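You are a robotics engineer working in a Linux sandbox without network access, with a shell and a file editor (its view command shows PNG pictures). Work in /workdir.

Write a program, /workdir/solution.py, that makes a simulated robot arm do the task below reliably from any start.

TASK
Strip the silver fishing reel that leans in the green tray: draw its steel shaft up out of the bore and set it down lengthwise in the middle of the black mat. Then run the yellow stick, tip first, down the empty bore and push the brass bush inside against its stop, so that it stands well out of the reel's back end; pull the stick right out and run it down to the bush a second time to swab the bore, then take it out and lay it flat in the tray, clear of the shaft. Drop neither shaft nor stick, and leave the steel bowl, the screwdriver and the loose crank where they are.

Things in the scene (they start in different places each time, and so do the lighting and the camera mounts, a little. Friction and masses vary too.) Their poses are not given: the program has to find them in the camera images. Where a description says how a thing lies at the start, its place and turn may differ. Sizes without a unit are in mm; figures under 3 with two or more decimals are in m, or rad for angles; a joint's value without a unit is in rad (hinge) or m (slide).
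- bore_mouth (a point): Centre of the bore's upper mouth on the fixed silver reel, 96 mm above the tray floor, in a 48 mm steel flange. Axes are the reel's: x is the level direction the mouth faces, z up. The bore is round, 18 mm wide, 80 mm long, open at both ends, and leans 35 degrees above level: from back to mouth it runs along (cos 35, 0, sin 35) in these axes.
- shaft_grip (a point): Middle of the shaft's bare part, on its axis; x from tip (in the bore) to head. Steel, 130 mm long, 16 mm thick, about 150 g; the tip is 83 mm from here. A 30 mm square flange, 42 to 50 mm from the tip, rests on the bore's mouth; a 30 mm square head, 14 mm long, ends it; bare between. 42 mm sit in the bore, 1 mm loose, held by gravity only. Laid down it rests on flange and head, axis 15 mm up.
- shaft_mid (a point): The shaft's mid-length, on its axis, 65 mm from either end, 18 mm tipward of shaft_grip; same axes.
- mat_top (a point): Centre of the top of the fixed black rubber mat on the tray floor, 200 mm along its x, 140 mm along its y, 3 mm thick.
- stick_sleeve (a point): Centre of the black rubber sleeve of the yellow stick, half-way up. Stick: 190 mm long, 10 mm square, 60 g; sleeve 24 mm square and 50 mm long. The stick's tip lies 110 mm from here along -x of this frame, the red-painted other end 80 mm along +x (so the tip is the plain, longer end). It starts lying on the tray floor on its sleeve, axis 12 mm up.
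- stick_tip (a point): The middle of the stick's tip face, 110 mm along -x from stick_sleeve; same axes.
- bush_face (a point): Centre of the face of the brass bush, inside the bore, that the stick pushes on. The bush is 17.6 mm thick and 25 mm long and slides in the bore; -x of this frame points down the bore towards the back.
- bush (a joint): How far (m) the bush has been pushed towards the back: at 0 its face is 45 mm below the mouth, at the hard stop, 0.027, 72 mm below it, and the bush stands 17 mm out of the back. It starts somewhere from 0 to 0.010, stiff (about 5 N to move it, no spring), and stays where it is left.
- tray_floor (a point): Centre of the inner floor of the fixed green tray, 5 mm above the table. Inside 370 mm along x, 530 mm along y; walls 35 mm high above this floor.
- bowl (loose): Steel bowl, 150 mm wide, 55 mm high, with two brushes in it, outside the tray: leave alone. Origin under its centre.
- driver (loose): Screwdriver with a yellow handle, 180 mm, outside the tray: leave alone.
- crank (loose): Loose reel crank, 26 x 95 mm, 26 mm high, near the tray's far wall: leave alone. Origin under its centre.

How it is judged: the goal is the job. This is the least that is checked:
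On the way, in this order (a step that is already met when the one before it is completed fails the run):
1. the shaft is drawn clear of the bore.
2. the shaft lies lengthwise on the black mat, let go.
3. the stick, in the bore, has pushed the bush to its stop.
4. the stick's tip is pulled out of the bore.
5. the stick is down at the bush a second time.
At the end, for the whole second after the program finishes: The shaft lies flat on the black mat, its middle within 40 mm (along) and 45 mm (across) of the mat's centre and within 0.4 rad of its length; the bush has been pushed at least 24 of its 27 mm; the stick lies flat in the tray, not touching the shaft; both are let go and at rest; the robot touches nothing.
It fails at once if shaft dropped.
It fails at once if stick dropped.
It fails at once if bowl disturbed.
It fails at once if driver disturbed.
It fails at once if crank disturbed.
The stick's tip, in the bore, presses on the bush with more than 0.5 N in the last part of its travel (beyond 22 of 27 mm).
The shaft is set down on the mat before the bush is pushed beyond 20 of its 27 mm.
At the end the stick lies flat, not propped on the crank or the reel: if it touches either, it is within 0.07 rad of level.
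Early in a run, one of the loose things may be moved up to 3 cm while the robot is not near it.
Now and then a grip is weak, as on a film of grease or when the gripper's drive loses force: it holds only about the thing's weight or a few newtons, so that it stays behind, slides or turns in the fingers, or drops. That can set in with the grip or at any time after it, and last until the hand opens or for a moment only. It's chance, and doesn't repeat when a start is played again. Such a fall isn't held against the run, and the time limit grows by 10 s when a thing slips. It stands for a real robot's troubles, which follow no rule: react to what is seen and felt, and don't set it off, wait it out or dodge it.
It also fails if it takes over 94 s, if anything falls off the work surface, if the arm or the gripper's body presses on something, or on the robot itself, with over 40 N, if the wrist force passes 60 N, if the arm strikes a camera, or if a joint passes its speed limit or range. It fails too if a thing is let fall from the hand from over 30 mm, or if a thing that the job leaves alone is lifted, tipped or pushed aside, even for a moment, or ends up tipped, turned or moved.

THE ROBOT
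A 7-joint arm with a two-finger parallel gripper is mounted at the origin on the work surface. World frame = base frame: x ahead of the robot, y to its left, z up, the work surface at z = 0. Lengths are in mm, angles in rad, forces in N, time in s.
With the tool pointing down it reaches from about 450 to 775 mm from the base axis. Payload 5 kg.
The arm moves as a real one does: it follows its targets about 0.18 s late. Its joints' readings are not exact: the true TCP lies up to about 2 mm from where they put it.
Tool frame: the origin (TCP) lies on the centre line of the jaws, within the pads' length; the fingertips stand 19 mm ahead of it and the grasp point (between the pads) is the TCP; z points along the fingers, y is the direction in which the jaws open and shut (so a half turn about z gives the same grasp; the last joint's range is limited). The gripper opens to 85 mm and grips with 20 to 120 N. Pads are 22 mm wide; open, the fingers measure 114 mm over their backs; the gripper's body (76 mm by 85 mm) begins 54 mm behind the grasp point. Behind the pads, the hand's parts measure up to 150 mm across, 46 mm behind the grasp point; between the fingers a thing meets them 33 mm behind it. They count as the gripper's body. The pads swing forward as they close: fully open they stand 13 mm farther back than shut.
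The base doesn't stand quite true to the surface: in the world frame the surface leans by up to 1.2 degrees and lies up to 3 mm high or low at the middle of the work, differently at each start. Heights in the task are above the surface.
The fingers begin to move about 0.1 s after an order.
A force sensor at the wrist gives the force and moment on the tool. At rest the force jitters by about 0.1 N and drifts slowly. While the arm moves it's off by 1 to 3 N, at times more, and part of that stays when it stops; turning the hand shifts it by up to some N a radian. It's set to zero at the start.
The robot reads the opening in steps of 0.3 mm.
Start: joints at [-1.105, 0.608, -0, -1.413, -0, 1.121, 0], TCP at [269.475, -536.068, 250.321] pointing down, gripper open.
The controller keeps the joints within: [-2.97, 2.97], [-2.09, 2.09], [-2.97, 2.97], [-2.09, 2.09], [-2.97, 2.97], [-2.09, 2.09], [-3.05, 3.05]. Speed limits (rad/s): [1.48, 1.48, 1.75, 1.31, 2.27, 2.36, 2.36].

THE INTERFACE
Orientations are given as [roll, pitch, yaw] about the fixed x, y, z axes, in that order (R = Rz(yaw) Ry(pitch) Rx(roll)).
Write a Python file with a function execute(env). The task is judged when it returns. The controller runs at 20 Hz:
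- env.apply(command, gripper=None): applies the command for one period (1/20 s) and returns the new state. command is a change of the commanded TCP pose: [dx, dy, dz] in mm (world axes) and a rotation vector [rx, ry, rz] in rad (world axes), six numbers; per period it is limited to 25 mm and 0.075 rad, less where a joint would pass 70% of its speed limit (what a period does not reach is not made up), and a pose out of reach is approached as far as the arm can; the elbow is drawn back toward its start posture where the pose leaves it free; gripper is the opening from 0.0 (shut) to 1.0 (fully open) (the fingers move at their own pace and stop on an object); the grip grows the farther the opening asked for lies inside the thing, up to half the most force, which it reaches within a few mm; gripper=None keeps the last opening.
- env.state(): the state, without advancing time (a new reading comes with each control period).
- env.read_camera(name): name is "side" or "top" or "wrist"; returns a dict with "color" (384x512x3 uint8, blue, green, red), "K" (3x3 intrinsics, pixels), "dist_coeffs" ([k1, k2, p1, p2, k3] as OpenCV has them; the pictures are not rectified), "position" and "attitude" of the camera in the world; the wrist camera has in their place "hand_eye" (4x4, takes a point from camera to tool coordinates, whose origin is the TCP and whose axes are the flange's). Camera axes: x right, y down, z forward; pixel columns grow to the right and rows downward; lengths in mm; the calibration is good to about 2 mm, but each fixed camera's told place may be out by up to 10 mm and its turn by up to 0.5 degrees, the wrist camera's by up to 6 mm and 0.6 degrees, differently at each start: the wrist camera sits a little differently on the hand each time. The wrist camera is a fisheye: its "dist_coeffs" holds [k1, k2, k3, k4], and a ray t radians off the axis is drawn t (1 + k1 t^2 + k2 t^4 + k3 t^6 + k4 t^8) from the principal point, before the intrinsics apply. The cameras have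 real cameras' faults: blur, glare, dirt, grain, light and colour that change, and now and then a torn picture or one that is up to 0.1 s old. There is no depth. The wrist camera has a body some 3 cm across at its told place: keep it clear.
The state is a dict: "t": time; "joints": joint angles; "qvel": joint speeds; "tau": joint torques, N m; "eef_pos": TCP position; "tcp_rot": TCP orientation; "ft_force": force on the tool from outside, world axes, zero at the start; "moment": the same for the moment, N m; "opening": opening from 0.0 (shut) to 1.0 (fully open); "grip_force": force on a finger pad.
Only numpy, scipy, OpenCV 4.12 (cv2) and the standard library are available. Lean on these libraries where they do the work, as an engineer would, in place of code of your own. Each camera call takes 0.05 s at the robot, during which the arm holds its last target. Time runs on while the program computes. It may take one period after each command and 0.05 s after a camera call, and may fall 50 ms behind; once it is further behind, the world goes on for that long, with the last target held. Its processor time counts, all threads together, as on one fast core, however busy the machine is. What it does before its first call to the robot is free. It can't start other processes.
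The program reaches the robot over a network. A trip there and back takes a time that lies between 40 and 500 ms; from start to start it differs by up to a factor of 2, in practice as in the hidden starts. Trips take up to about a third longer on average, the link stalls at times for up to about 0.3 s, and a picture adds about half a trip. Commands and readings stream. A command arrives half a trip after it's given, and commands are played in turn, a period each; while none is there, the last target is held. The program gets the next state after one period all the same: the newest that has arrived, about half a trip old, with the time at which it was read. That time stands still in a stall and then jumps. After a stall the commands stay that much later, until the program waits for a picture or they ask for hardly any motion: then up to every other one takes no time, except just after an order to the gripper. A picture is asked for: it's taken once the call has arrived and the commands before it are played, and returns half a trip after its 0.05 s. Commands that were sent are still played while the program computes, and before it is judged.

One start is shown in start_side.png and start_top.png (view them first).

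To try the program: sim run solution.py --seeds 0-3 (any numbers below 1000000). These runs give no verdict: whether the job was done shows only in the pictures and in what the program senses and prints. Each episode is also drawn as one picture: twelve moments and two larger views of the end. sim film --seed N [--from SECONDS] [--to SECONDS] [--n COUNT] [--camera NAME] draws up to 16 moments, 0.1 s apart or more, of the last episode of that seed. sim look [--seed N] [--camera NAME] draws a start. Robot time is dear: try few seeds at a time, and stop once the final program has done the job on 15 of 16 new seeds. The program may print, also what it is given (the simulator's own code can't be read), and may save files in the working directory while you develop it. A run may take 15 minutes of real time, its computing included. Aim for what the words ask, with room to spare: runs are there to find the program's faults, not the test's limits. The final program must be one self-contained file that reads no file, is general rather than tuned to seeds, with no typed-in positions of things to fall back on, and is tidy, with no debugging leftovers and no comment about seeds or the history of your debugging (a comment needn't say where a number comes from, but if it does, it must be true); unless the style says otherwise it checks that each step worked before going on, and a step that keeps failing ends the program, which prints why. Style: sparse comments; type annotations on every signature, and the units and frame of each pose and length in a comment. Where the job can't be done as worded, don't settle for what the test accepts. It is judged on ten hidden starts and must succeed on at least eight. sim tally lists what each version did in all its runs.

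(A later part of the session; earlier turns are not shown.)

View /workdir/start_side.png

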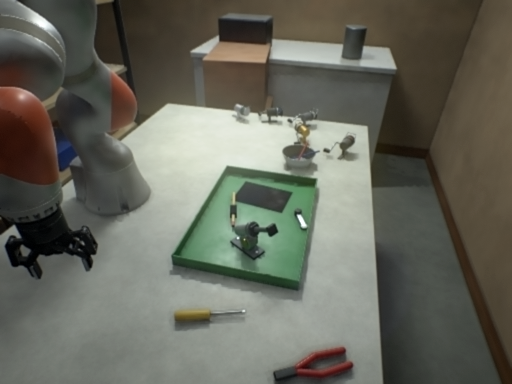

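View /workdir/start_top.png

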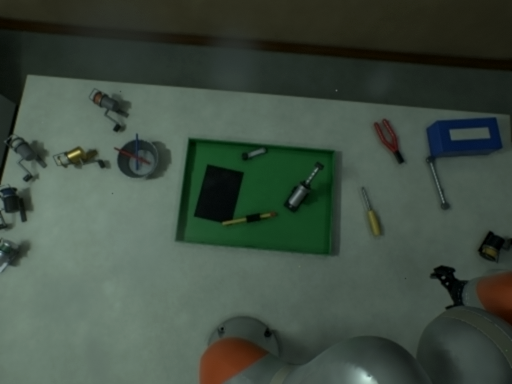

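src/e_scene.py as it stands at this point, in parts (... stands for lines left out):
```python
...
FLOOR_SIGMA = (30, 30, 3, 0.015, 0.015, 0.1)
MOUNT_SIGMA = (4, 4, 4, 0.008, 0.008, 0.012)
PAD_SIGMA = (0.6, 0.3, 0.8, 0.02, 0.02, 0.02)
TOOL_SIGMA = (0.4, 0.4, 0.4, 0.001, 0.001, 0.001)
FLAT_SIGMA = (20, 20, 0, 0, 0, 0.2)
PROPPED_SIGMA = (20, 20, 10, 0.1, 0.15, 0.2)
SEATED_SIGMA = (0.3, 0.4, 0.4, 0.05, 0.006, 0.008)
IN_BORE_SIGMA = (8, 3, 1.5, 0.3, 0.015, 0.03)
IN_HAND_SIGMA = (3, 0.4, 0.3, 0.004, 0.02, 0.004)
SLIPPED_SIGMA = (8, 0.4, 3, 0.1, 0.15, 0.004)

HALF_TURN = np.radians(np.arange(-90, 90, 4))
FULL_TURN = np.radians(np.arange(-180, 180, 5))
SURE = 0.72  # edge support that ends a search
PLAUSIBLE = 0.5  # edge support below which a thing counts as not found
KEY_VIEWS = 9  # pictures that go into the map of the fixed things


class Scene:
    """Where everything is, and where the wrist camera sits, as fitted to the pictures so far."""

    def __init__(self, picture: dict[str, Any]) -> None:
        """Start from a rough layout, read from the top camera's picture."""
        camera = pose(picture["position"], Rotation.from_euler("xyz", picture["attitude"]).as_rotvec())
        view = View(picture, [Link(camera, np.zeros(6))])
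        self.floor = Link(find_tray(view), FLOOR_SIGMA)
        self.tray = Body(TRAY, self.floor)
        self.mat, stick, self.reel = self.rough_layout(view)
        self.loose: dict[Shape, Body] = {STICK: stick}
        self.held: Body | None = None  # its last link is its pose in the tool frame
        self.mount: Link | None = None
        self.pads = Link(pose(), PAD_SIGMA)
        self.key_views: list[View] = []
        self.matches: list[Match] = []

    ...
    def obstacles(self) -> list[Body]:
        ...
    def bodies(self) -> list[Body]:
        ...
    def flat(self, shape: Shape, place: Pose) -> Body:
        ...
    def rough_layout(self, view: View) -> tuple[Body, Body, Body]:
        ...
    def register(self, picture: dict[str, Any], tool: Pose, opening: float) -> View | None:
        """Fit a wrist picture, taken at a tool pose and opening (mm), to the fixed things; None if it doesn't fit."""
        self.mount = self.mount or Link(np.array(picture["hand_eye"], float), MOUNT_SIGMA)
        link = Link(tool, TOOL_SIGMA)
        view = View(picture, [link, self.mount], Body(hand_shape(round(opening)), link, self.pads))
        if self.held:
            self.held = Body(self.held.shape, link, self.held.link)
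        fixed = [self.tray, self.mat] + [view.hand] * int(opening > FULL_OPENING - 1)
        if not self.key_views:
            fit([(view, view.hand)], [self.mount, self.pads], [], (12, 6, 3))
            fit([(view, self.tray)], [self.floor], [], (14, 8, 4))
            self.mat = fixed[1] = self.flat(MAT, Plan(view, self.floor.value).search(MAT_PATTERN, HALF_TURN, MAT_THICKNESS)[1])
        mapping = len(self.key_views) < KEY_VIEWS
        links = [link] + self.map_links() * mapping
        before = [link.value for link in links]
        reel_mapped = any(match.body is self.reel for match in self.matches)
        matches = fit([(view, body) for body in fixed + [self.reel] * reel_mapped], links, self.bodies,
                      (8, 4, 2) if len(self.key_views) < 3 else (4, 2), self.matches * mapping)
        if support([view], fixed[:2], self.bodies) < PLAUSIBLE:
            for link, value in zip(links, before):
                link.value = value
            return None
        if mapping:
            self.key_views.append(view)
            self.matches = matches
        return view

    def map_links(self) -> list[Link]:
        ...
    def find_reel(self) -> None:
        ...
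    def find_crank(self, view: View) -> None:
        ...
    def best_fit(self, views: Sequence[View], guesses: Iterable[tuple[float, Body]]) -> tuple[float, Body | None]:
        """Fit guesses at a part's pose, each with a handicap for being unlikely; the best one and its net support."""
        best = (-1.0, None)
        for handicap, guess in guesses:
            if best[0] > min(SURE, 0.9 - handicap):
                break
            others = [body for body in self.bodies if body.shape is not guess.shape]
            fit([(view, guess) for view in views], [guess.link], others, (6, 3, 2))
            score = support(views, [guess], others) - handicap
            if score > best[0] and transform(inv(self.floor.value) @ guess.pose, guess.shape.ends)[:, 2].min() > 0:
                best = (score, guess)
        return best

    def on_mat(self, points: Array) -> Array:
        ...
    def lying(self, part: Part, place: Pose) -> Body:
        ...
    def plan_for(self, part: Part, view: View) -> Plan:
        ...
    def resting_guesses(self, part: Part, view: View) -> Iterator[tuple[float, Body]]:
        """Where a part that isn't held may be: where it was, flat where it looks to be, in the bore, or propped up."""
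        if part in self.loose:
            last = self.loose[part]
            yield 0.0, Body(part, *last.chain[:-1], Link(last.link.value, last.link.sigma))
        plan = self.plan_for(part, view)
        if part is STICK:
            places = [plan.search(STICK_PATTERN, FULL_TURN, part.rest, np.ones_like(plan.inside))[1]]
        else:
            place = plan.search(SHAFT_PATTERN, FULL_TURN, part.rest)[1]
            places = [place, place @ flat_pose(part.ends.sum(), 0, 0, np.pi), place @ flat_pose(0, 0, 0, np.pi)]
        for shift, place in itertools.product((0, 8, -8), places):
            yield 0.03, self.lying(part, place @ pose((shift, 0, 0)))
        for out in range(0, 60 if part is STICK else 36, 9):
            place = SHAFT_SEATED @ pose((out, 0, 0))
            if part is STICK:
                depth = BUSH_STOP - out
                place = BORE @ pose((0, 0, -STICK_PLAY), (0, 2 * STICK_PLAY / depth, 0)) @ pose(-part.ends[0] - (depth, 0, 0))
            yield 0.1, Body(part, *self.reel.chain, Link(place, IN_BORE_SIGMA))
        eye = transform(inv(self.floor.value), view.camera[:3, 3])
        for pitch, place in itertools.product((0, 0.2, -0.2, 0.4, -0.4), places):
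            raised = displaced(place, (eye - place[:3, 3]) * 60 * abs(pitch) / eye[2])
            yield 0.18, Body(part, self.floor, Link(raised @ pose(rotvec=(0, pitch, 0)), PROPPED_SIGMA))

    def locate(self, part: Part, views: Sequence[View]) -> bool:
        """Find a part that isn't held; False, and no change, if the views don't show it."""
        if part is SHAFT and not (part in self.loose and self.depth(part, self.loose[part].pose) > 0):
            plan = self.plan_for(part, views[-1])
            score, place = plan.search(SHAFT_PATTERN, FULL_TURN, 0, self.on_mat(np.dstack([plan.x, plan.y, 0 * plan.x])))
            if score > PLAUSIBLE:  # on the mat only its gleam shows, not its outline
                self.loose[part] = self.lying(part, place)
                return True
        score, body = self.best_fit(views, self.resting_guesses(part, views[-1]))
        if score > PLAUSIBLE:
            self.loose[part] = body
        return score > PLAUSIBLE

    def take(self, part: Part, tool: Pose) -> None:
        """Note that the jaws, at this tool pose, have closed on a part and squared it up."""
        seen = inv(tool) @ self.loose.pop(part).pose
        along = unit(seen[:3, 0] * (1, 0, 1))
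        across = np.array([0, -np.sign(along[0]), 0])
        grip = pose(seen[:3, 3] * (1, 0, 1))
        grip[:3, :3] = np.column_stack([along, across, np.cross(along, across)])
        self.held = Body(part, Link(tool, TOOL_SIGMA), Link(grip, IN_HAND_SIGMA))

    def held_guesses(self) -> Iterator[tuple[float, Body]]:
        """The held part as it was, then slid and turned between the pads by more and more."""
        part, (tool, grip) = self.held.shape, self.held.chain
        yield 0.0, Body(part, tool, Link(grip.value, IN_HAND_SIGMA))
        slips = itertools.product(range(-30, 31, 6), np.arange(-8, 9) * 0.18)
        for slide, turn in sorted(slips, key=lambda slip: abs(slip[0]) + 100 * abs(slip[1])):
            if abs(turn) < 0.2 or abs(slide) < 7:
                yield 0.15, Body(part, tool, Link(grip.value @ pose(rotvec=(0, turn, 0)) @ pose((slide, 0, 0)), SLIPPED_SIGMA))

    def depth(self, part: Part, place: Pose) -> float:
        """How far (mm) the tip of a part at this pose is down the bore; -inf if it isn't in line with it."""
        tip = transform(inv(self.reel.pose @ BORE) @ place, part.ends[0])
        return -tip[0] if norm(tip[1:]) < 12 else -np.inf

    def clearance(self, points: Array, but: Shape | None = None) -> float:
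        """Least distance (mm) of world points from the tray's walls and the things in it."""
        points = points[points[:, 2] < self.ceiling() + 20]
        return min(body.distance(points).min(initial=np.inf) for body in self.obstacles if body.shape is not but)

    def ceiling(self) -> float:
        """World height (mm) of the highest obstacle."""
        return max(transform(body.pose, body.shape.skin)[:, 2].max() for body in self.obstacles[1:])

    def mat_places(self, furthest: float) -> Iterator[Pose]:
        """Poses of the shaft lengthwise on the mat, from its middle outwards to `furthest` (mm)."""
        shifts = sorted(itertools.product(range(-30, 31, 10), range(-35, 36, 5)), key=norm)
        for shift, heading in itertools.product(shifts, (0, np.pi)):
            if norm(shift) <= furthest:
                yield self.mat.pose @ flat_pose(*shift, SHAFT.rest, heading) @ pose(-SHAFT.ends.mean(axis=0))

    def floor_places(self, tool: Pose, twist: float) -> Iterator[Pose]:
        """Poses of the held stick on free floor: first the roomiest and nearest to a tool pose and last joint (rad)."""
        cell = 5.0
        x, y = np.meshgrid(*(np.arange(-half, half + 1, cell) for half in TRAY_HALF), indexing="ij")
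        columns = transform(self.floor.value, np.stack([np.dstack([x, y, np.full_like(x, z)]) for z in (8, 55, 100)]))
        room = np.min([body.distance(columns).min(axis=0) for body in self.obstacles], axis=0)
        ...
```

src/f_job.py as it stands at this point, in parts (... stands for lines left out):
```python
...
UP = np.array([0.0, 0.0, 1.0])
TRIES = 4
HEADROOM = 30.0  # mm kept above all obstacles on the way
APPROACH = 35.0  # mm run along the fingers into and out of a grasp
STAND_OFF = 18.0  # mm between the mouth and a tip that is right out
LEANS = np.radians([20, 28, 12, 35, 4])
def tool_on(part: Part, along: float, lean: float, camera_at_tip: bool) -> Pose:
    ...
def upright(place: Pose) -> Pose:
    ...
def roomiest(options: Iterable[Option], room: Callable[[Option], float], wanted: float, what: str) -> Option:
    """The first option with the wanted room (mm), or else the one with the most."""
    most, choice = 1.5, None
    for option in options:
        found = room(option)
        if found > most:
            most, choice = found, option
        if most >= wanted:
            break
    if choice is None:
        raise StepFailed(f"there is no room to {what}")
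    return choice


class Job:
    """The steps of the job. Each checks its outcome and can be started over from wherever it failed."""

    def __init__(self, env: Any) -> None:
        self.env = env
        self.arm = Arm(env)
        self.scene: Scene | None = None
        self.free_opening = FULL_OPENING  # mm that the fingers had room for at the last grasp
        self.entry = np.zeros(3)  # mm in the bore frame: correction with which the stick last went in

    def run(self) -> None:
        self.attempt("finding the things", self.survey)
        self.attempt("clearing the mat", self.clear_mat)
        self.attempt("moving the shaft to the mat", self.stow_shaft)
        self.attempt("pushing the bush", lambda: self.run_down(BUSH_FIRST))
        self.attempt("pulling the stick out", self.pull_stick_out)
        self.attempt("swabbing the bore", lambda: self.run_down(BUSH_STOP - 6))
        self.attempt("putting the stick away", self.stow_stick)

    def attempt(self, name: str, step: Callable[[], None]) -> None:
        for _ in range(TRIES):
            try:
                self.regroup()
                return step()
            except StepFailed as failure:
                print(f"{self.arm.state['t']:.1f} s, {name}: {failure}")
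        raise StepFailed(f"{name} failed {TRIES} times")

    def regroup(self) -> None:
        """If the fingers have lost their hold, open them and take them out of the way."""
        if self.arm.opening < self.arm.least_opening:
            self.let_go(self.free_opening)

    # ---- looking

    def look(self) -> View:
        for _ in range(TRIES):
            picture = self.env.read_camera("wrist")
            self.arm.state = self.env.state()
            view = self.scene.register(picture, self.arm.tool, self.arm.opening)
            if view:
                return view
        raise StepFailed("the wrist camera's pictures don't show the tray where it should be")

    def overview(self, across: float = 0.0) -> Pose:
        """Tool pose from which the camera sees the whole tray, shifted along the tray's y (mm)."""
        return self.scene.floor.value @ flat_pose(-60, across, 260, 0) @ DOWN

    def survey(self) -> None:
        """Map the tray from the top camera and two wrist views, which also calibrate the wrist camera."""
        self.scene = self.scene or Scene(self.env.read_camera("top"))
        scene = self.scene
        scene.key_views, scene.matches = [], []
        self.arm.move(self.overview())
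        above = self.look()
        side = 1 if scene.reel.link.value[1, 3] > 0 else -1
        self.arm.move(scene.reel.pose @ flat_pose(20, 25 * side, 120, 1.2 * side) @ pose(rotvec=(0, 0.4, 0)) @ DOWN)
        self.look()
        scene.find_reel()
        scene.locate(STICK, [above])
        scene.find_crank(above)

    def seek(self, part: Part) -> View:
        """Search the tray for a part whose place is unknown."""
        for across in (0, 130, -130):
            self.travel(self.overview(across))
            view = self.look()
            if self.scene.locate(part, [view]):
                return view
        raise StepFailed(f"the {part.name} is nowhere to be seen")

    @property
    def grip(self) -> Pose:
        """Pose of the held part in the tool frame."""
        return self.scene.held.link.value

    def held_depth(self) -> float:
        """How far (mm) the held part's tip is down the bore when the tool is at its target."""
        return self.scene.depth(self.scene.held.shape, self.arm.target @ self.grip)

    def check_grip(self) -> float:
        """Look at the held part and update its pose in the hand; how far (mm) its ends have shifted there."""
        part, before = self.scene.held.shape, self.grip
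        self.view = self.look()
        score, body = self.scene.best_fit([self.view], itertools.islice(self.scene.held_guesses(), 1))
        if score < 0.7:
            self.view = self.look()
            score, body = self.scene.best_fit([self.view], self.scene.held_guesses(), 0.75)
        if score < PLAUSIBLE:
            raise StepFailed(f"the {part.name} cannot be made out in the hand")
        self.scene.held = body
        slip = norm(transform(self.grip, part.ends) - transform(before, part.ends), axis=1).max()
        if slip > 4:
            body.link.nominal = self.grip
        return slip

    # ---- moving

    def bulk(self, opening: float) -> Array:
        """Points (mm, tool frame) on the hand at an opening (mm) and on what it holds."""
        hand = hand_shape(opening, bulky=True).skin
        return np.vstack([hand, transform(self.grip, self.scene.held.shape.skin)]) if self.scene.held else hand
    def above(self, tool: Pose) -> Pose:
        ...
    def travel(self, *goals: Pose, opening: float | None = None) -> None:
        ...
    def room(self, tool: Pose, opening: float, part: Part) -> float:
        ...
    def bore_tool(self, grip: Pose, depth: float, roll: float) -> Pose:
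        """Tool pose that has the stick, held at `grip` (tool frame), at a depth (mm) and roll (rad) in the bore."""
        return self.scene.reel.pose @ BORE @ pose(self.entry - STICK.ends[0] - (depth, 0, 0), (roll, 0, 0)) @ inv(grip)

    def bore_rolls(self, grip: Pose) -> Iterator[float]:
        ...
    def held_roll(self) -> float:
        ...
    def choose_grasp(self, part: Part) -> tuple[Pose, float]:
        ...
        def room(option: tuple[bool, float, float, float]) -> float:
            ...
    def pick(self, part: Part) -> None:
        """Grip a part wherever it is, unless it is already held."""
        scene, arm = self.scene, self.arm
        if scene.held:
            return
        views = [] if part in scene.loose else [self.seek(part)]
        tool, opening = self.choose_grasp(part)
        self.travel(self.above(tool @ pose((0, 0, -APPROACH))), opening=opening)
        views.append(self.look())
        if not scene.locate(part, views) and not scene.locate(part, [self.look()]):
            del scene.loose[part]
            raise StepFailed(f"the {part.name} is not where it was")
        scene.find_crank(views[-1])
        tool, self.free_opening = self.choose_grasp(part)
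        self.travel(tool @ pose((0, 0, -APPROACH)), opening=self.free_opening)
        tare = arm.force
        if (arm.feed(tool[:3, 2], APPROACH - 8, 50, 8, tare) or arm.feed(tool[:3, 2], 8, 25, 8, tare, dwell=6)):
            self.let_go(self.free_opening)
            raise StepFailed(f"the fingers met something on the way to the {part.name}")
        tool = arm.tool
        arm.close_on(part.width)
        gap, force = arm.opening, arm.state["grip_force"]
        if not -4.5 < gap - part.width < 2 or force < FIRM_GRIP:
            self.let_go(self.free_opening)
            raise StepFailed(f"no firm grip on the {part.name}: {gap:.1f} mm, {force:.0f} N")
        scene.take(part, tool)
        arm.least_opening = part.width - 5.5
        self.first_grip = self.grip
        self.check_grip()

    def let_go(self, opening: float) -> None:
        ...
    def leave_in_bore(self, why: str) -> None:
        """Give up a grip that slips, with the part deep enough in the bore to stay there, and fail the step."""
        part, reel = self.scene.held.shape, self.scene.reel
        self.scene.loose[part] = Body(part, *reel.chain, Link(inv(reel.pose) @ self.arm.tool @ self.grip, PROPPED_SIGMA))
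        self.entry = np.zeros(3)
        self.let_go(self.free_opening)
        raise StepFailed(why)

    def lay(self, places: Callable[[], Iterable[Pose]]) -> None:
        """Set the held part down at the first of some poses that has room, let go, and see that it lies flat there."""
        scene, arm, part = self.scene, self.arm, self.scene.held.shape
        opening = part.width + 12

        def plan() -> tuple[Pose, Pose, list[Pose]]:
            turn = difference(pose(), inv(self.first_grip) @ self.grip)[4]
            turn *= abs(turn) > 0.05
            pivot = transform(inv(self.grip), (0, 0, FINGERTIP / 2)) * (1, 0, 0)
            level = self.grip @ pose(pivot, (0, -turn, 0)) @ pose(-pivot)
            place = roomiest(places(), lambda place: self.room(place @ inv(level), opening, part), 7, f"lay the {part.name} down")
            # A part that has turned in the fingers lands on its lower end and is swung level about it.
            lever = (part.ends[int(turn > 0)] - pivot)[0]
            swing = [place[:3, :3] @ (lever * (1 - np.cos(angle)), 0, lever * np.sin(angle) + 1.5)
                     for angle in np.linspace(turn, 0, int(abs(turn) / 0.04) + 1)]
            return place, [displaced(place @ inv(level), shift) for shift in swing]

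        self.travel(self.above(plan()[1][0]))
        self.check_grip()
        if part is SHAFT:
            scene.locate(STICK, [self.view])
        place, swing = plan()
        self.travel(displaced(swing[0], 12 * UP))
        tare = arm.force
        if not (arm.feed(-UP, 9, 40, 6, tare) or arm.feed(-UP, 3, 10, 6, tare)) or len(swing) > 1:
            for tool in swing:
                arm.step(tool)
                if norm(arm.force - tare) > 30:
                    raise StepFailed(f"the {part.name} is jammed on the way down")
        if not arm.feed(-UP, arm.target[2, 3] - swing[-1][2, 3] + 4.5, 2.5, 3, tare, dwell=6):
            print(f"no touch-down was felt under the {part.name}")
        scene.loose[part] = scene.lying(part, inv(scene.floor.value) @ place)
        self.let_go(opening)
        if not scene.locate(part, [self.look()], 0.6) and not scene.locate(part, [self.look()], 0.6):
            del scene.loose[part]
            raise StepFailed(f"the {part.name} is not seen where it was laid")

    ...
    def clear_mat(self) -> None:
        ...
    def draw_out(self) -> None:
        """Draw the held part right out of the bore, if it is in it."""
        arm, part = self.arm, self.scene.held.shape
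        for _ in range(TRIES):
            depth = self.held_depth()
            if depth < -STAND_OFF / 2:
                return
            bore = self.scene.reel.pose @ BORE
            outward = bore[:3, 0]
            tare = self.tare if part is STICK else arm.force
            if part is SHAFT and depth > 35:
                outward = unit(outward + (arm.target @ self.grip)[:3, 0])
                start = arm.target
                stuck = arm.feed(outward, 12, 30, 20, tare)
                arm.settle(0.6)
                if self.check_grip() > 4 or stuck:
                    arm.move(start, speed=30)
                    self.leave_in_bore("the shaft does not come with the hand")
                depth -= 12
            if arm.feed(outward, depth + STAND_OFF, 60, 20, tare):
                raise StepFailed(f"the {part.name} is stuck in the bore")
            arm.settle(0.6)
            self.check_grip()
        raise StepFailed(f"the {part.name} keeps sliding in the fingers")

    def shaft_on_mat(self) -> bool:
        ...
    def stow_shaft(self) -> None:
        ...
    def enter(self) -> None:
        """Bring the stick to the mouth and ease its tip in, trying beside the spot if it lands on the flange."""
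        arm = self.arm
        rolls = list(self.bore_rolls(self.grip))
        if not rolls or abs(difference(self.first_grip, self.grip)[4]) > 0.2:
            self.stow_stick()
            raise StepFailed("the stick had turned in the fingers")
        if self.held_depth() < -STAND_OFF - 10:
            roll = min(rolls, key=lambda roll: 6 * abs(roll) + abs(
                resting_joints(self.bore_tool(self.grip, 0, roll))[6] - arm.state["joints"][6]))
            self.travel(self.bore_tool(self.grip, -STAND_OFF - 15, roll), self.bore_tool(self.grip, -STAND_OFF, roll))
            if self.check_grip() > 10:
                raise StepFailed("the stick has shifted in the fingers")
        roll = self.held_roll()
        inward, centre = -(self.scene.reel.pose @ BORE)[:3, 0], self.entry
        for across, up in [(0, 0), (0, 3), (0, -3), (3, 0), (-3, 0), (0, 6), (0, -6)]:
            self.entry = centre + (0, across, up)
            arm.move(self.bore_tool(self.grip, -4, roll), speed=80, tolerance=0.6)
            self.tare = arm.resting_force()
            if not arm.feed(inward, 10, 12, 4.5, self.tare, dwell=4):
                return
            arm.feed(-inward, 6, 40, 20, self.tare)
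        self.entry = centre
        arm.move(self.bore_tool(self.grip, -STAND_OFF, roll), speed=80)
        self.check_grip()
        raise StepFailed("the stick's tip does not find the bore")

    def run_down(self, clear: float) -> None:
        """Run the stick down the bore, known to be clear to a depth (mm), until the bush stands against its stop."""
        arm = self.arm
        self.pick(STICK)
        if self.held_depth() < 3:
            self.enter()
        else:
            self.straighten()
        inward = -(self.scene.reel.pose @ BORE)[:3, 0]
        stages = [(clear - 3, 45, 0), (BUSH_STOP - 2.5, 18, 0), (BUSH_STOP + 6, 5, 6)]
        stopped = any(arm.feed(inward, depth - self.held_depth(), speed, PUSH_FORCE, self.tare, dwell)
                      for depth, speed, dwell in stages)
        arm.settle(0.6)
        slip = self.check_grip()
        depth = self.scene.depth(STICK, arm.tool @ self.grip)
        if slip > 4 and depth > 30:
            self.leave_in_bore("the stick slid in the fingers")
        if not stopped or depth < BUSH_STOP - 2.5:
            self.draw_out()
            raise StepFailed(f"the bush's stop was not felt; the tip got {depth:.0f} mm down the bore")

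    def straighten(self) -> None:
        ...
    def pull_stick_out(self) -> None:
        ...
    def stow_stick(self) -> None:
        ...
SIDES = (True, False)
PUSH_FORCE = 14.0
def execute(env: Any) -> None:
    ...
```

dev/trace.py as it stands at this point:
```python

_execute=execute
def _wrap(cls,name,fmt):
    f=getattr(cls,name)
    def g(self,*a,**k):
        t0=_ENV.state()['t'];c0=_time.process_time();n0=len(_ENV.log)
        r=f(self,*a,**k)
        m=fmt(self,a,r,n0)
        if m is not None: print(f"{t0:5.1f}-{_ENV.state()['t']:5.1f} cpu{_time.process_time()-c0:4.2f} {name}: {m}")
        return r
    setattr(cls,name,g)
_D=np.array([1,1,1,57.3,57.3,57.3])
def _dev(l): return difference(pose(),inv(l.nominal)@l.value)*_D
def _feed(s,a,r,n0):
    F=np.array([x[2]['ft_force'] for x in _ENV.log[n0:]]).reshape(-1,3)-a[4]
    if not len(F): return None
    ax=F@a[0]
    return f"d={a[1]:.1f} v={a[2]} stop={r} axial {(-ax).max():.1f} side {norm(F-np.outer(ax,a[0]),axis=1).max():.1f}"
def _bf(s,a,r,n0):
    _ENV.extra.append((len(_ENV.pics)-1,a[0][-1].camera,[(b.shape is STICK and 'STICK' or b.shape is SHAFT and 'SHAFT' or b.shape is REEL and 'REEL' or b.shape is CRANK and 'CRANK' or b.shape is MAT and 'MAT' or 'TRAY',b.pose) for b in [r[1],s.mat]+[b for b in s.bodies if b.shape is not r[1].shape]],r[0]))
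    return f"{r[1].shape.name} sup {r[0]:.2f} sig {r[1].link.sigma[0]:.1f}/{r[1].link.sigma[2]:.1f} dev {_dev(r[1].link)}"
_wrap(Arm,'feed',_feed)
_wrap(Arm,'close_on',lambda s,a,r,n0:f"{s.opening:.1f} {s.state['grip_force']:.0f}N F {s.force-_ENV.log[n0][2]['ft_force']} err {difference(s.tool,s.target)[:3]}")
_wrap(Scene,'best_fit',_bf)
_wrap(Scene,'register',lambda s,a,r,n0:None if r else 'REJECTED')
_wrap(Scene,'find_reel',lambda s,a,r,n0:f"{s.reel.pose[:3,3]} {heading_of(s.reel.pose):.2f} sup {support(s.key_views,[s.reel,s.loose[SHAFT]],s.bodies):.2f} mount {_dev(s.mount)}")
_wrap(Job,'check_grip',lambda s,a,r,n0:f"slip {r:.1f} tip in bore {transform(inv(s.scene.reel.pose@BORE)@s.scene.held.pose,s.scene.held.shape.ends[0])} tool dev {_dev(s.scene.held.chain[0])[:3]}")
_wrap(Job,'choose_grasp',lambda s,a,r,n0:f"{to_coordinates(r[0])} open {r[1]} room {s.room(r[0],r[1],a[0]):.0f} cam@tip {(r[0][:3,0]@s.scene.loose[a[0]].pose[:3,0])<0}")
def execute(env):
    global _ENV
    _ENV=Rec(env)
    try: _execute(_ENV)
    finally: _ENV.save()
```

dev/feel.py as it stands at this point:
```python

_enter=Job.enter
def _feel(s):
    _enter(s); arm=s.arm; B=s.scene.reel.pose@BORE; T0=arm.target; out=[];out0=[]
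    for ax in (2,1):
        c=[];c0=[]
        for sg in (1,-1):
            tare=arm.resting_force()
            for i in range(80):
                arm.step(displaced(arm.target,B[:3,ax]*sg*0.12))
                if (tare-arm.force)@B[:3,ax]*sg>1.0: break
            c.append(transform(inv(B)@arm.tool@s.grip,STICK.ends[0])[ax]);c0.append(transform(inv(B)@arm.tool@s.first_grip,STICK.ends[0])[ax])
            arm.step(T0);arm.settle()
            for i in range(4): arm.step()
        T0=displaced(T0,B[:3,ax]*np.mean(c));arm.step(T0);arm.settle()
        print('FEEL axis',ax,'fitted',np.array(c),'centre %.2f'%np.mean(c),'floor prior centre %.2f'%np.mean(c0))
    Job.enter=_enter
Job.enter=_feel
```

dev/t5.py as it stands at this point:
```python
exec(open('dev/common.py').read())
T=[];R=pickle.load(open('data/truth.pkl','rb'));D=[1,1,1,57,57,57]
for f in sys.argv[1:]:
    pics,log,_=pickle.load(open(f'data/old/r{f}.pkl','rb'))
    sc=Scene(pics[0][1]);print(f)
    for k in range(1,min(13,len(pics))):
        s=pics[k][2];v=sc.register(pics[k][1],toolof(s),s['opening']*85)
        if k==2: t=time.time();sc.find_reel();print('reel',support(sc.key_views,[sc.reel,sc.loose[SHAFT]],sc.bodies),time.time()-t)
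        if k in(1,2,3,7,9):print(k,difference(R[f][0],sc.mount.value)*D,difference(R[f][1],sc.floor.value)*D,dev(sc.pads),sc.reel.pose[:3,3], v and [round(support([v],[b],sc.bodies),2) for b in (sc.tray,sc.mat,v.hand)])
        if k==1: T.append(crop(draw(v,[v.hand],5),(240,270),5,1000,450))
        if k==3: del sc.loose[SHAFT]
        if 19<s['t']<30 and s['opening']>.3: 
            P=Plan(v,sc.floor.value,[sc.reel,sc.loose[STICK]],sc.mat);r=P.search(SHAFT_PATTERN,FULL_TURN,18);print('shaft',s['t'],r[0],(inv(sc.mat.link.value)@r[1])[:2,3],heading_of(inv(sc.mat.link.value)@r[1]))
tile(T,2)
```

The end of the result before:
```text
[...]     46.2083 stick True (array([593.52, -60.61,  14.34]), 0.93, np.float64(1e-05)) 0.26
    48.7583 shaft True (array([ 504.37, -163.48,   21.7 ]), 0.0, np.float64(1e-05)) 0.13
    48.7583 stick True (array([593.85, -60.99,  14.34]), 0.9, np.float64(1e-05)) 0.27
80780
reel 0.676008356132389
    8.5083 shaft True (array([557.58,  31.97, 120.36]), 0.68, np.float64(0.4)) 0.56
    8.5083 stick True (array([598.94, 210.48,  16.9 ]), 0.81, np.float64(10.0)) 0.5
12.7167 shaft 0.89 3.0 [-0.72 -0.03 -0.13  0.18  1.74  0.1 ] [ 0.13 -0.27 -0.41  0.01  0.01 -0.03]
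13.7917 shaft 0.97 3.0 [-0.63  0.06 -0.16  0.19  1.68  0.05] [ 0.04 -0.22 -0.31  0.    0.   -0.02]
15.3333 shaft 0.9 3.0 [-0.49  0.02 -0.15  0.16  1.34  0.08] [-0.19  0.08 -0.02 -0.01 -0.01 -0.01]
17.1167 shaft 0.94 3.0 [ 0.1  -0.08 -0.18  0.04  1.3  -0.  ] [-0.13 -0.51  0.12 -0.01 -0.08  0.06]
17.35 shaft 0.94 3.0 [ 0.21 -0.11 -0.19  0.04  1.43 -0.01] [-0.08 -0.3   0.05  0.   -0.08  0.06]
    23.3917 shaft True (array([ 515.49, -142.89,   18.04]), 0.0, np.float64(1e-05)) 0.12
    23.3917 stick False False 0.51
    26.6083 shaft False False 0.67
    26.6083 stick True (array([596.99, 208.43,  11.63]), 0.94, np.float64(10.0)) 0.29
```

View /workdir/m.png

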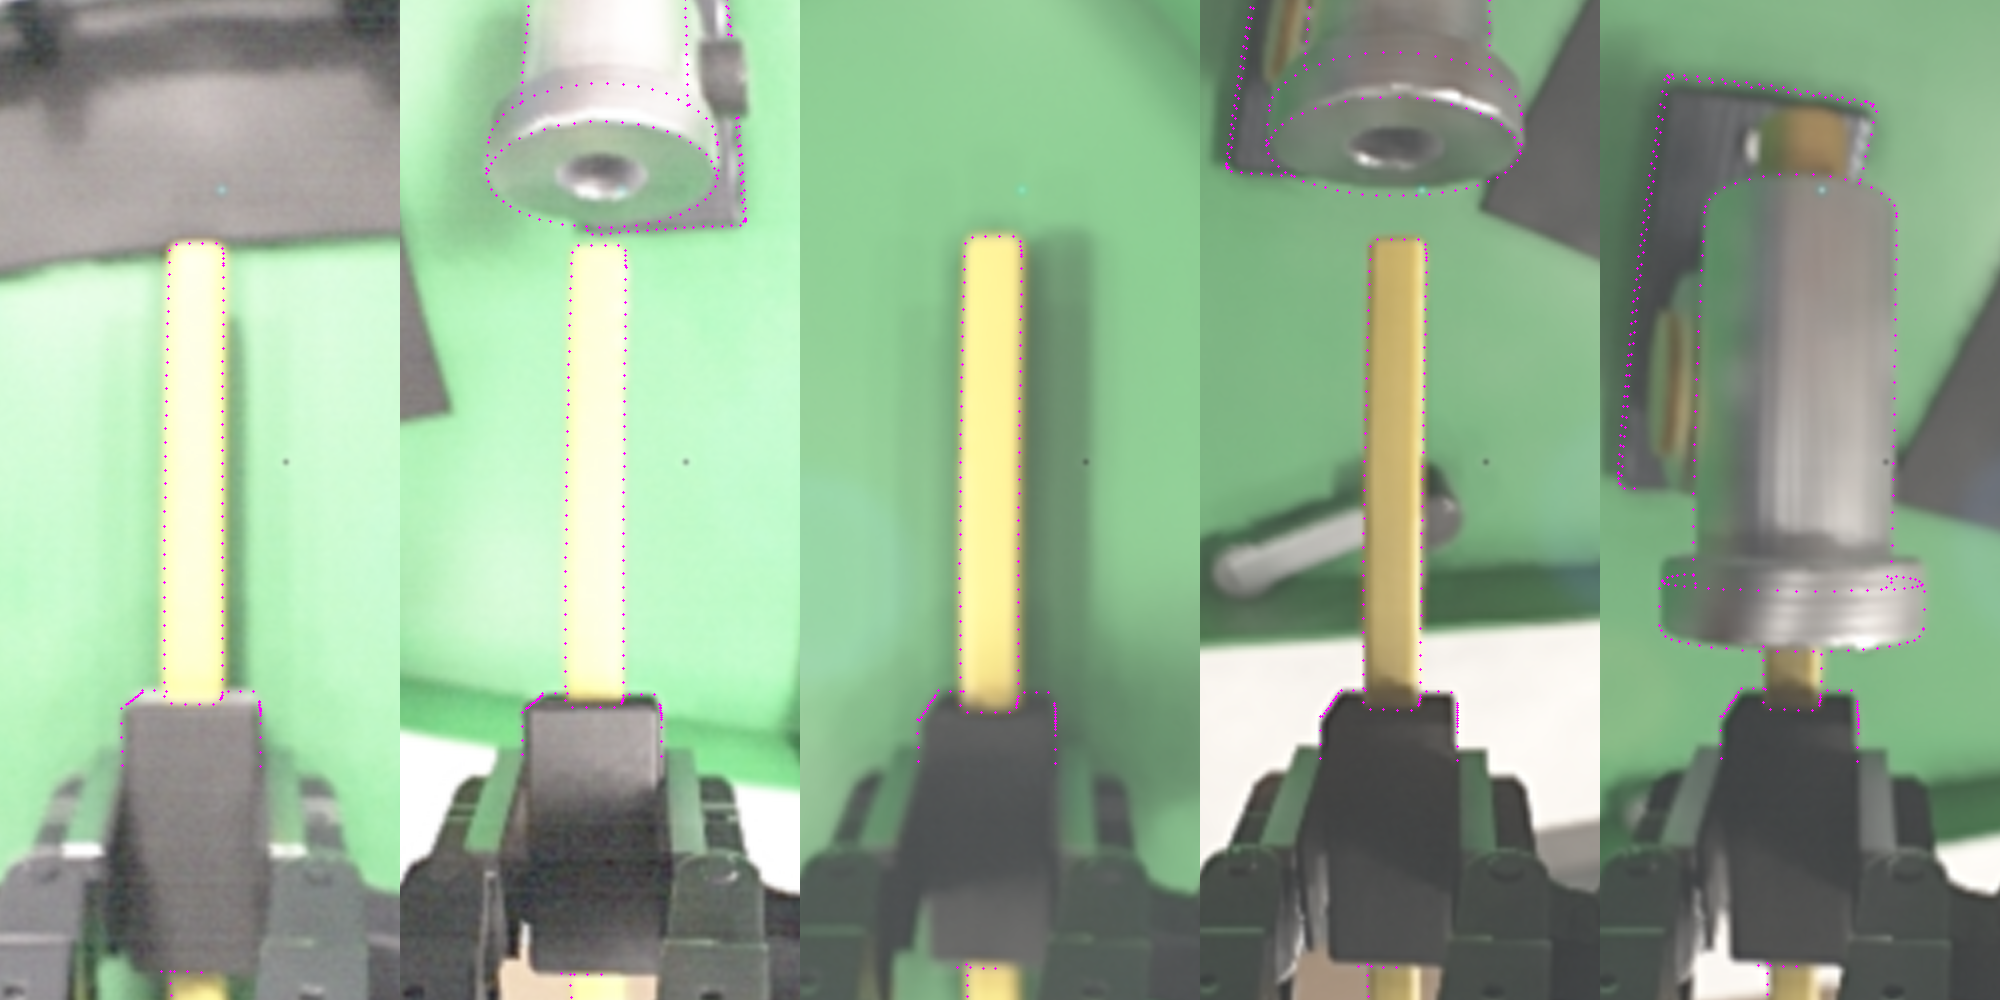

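```bash
cd /workdir; python3 - <<'E'
s=open('src/e_scene.py').read()
s=s.replace('''            if best[0] > min(SURE, 0.9 - handicap):
                break
''','').replace('''                best = (score, guess)
        return best''','''                best = (score, guess)
            if best[0] > SURE - handicap / 2:
                break
        return best''')
s=s.replace('''            yield 0.0, Body(part, *last.chain''','''            yield 0.1 * (last.link.sigma[2] > 1), Body(part, *last.chain''')
s=s.replace('''views: Sequence[View]) -> bool:
        """Find a part that isn't held; False, and no change, if the views don't show it."""''','''views: Sequence[View], daring: float = 1.0) -> bool:
        """Find a part that isn't held, among guesses up to a handicap; False, and no change, if it isn't seen."""''')
s=s.replace('self.best_fit(views, self.resting_guesses(part, views[-1]))','self.best_fit(views, itertools.takewhile(lambda guess: guess[0] <= daring, self.resting_guesses(part, views[-1])))')
s=s.replace('IN_HAND_SIGMA = (3, 0.4, 0.3, 0.004, 0.02, 0.004)','GRIPPED_SIGMA = (3, 1, 0.1, 0.002, 0.001, 0.004)\nIN_HAND_SIGMA = (4, 0.4, 0.5, 0.004, 0.03, 0.004)')
a=s.index('    def take');b=s.index('    def depth')
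s=s[:a]+'''    def take(self, part: Part, tool: Pose) -> None:
        """Note that the jaws, at this tool pose, have closed on a part and squared it up."""
        seen = inv(tool) @ self.loose.pop(part).pose
        along = unit(seen[:3, 0] * (1, 0, 1))
        across = np.array([0, -np.sign(along[0]), 0])
        grip = pose(seen[:3, 3] * (1, 0, 1))
        grip[:3, :3] = np.column_stack([along, across, np.cross(along, across)])
        self.held = Body(part, Link(tool, TOOL_SIGMA), Link(grip, GRIPPED_SIGMA))
        self.seen_grip = None

    def held_guesses(self) -> Iterator[tuple[float, Body]]:
        """The held part as it last looked, then slid and turned between the pads by more and more."""
        part, tool = self.held.shape, self.held.chain[0]
        yield 0.0, Body(part, tool, Link(self.seen_grip, IN_HAND_SIGMA))
        slips = itertools.product(range(-30, 31, 6), np.arange(-8, 9) * 0.18)
        for slide, turn in sorted(slips, key=lambda slip: abs(slip[0]) + 200 * abs(slip[1])):
            if abs(turn) < 0.2 or abs(slide) < 7:
                yield 0.15, Body(part, tool, Link(self.seen_grip @ pose(rotvec=(0, turn, 0)) @ pose((slide, 0, 0)), SLIPPED_SIGMA))

    def track_grip(self, view: View, search: bool) -> float | None:
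        """How far (mm) the held part has slipped, or None if it isn't seen; unless searched for, only a little counts.

        A picture tells the part's pitch less well than its resting pose did, so only a clear change is taken over.
        """
        fresh = self.seen_grip is None
        if fresh:
            fit([(view, self.held)], [self.held.link], self.bodies, (6, 3, 2))
            self.seen_grip = self.held.link.value
        score, body = self.best_fit([view], itertools.islice(self.held_guesses(), None if search else 1))
        if score < (PLAUSIBLE if search else SURE):
            return None
        change = inv(self.seen_grip) @ body.link.value
        slip = max(norm(change[:3, 3]), 60 * abs(change[0, 2]))
        if slip > SLIP:
            self.held.link.value = self.held.link.value @ change
        if slip > SLIP or fresh:
            self.seen_grip = body.link.value
        return slip

'''+s[b:]
s=s.replace('KEY_VIEWS =','SLIP = 3.0  # mm of apparent movement in the hand that count as a slip\nKEY_VIEWS =')
s=s.replace('''        self.mount: Link''','''        self.seen_grip: Pose | None = None  # that pose as it appears to the camera
        self.mount: Link''')
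s=s.replace('''        mapping = len(self.key_views) < KEY_VIEWS
''','''        mapping = len(self.key_views) < KEY_VIEWS and all(separation(tool, key.chain[0].value) > 30 for key in self.key_views)
''').replace('KEY_VIEWS = 9','KEY_VIEWS = 10')
open('src/e_scene.py','w').write(s)

s=open('src/f_job.py').read()
a=s.index('    def check_grip');b=s.index('    # ---- moving')
s=s[:a]+'''    def has_slipped(self) -> bool:
        """Look whether the held part has moved in the hand, and note where it is now."""
        for search in (False, True, True):
            self.view = self.look()
            slip = self.scene.track_grip(self.view, search)
            if slip is not None:
                return slip > SLIP
        raise StepFailed(f"the {self.scene.held.shape.name} cannot be made out in the hand")

'''+s[b:]
s=s.replace('self.check_grip() > 4 or','self.has_slipped() or').replace('''            if self.check_grip() > 10:
                raise StepFailed("the stick has shifted in the fingers")
''','''            if self.has_slipped():
                raise StepFailed("the stick has shifted in the fingers")
''').replace('slip = self.check_grip()','slipped = self.has_slipped()').replace('if slip > 4 and','if slipped and').replace('self.check_grip()','self.has_slipped()')
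s=s.replace('scene.locate(STICK, [self.view])','scene.locate(STICK, [self.view], daring=0.05)').replace('scene.locate(STICK, [above])','scene.locate(STICK, [above], daring=0.05)').replace('[self.look()], 0.6)','[self.look()])')
s=s.replace('''        self.entry = np.zeros(3)  # mm in the bore frame: correction with which the stick last went in
''','''        self.tool_error = np.zeros(3)  # mm, world: where the camera puts the stick's tip, less where the joints do
''').replace('''        self.entry = np.zeros(3)
''','')
s=s.replace('''        return self.scene.reel.pose @ BORE @ pose(self.entry - STICK.ends[0] - (depth, 0, 0), (roll, 0, 0)) @ inv(grip)''','''        stick = self.scene.reel.pose @ BORE @ pose(-STICK.ends[0] - (depth, 0, 0), (roll, 0, 0))
        return displaced(stick @ inv(grip), -self.tool_error)''')
s=s.replace('self.scene.held.shape, self.arm.target @ self.grip)','self.scene.held.shape, displaced(self.arm.target @ self.grip, self.tool_error))')
s=s.replace('depth = self.scene.depth(STICK, arm.tool @ self.grip)','depth = self.held_depth()')
a=s.index('        inward, centre');b=s.index('        arm.move(self.bore_tool(self.grip, -STAND_OFF, roll), speed=80)')
s=s[:a]+'''        inward, grip, tool = -(self.scene.reel.pose @ BORE)[:3, 0], self.grip, self.view.chain[0]
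        self.tool_error = transform((tool.value - tool.nominal) @ grip, STICK.ends[0])
        for across, up in [(0, 0), (0, 3), (0, -3), (3, 0), (-3, 0), (0, 6), (0, -6)]:
            self.scene.held.link.value = grip @ pose(rotvec=np.array([0, up, -across]) / STICK.ends[0, 0])
            arm.move(self.bore_tool(self.grip, -4, roll), speed=80, tolerance=0.6)
            self.tare = arm.resting_force()
            if not arm.feed(inward, 8, 8, 4, self.tare, dwell=4):
                return
            arm.feed(-inward, 5, 40, 20, self.tare)
        self.scene.held.link.value = grip
'''+s[b:]
open('src/f_job.py','w').write(s)
s=open('dev/trace.py').read()
s=s.replace("'check_grip'","'has_slipped'").replace('slip {r:.1f}','{r}').replace("def _bf(s,a,r,n0):\n","def _bf(s,a,r,n0):\n    if r[1] is None: return 'none'\n").replace("[r[1],s.mat]","[r[1]]").replace("(len(_ENV.pics)-1,","(len(_ENV.pics)-1-(len(_ENV.pics)==3),")
s=s.replace("    ax=F@a[0]\n","    ax=F@a[0]\n    if not r and norm(F,axis=1).max()<3: return None\n")
open('dev/trace.py','w').write(s)
s=open('dev/feel.py').read()
s=s.replace("c.append(transform(inv(B)@arm.tool@s.grip,","c.append(transform(inv(B)@displaced(arm.tool@s.grip,s.tool_error),").replace("arm.tool@s.first_grip","arm.tool@s.grip").replace('floor prior centre','without tool_error')
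open('dev/feel.py','w').write(s)
E
python3 dev/t5.py 698 98244 88401 80780 | grep -v shaft; cat > dev/t9.py <<'E'
exec(open('dev/common.py').read())
pics,log,_=pickle.load(open(f'data/old/r80780.pkl','rb'));T=[]
sc=Scene(pics[0][1])
for k in range(1,len(pics)):
    s=pics[k][2];v=sc.register(pics[k][1],toolof(s),s['opening']*85)
    if k==2: sc.find_reel();sc.locate(STICK,sc.key_views[:1])
    if k in(3,7,9,10):
        print(sc.locate(STICK,[v],.05),support([v],[sc.loose[STICK]],sc.bodies),sc.loose[STICK].pose[:3,3]);T.append(crop(draw(v,[sc.loose[STICK]],7),v.project(sc.loose[STICK].pose[:3,3]),7,480,900))
tile(T,4)
E
python3 dev/t9.py
```

View /workdir/m.png

```text
698
1 [-1.67  2.34  1.19  0.36 -0.08  1.08] [-2.41  1.73 -1.88  0.2  -0.17 -1.15] [-0.03  0.02 -0.16 -0.03  0.47 -0.56] [481.1  177.68 102.34] [0.98, 0.99, 0.94]
reel 0.642352646704118 0.7750425338745117
2 [ 0.34  0.99  0.07  0.18 -0.09  0.18] [-0.87  1.14  0.55  0.08 -0.03 -0.23] [ 0.94  0.39 -0.82  0.15  0.39 -0.77] [494.7  175.44 104.53] [0.99, 0.96, 0.82]
3 [ 0.86  0.71  0.29  0.15 -0.14  0.1 ] [-0.69  0.84 -0.18  0.07  0.08 -0.15] [ 1.32  0.33 -0.72  0.22  0.19 -0.75] [494.65 175.57 103.84] [0.97, 1.0, 0.87]
7 [ 1.28  0.71  0.73  0.08 -0.19  0.32] [-0.52  0.14 -0.97  0.12  0.08 -0.28] [ 1.63  0.21 -0.39  0.21  0.02 -0.44] [494.6  175.54 103.25] [0.89, 1.0, 0.47]
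9 [ 1.28  0.71  0.73  0.08 -0.19  0.32] [-0.52  0.14 -0.97  0.12  0.08 -0.28] [ 1.63  0.21 -0.39  0.21  0.02 -0.44] [494.6  175.54 103.25] [0.91, 1.0, 0.7]
98244
1 [-1.3   1.44 -1.15  0.18  0.18  0.66] [-0.1   0.81  1.77  0.01 -0.17 -0.68] [-0.03 -0.01 -0.02  0.25  0.24 -0.14] [542.78 114.26 100.87] [0.99, 0.98, 0.87]
reel 0.6219362477359028 0.4467320442199707
2 [-1.21  1.52 -0.84  0.13  0.03  0.74] [-1.25 -0.05  0.86  0.05 -0.3  -0.75] [ 0.08  0.09 -0.26  0.19  0.31 -0.  ] [561.89 118.61  99.76] [0.99, 0.95, 0.91]
3 [-0.16  0.5  -1.01  0.05 -0.03  0.19] [-0.58  0.3   0.73 -0.03 -0.11 -0.18] [ 0.73  0.08 -0.45  0.31 -0.01 -0.34] [561.54 119.43  99.38] [0.96, 0.41, 0.71]
7 [ 0.04 -0.09 -0.15 -0.09 -0.04  0.05] [ 0.01 -0.45 -0.2   0.03 -0.24  0.02] [ 1.    0.05  0.12  0.21 -0.11 -0.4 ] [561.76 119.36  98.63] [0.94, 0.8, 0.5]
9 [ 0.04 -0.09 -0.15 -0.09 -0.04  0.05] [ 0.01 -0.45 -0.2   0.03 -0.24  0.02] [ 1.    0.05  0.12  0.21 -0.11 -0.4 ] [561.76 119.36  98.63] [1.0, 0.98, 0.91]
88401
1 [-1.38  0.78  0.93 -0.22  0.17  0.98] [-0.08 -1.27 -1.02 -0.35 -0.02 -0.94] [-0.07  0.01 -0.17 -0.21  0.14  0.38] [528.32  10.54  98.61] [1.0, 1.0, 1.0]
reel 0.7450709368603495 0.2755270004272461
2 [-0.87  1.35  0.41  0.2   0.12  0.63] [-0.2   0.58  0.47  0.13 -0.22 -0.6 ] [-0.05  0.14 -0.34  0.13  0.45  0.05] [541.52   5.92 100.11] [1.0, 1.0, 0.94]
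3 [-0.55  0.63  0.18  0.11  0.09  0.25] [ 0.05  0.5   0.46  0.14 -0.11 -0.22] [ 0.13  0.19 -0.61  0.1   0.34 -0.28] [541.71   6.03 100.1 ] [1.0, 1.0, 0.73]
7 [-0.1   0.07  0.2   0.03 -0.02  0.05] [ 0.02  0.12  0.34  0.04  0.03 -0.04] [ 0.35  0.13 -0.77  0.12  0.15 -0.4 ] [541.51   5.9   99.97] [0.99, 0.86, 0.43]
9 [ 0.12  0.13  0.3   0.04 -0.02  0.07] [ 0.21  0.32  0.16  0.03  0.05 -0.06] [ 0.59  0.14 -0.74  0.14  0.06 -0.39] [541.63   6.01  99.78] [1.0, 1.0, 0.94]
80780
1 [ 0.26  1.59 -0.35  0.13 -0.27  0.75] [-1.56  0.4   1.22 -0.    0.35 -0.72] [ 0.01  0.01 -0.22  0.13  0.13  0.09] [506.67  37.68  99.19] [1.0, 1.0, 0.94]
reel 0.676008356132389 0.28301405906677246
2 [-0.74  0.44 -0.68  0.03  0.09  0.06] [-0.91  0.38  1.27 -0.06 -0.29 -0.04] [-0.37  0.03 -0.1   0.24  0.31 -0.45] [523.47  32.99  99.15] [1.0, 1.0, 0.92]
3 [-0.65  0.71 -0.96  0.11  0.1   0.07] [-0.67  0.46  1.22  0.02 -0.18 -0.08] [-0.24  0.11 -0.39  0.27  0.3  -0.49] [523.63  33.25  99.18] [0.96, 1.0, 0.7]
7 [-0.28  0.53 -0.45  0.07  0.02  0.  ] [-0.38 -0.14  0.35  0.06 -0.12  0.  ] [ 0.06  0.11 -0.18  0.25  0.18 -0.54] [523.57  32.95  98.34] [0.98, 0.88, 0.2]
9 [-0.28  0.53 -0.45  0.07  0.02  0.  ] [-0.38 -0.14  0.35  0.06 -0.12  0.  ] [ 0.06  0.11 -0.18  0.25  0.18 -0.54] [523.57  32.95  98.34] [0.98, 1.0, 0.87]
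True 0.6035520770620109 [599.04 209.05  17.94]
False 0.6722541507024266 [599.03 208.57  17.26]
True 0.6647408963585434 [600.21 212.31  17.31]
True 0.9464285714285715 [599.53 207.68  17.2 ]
```

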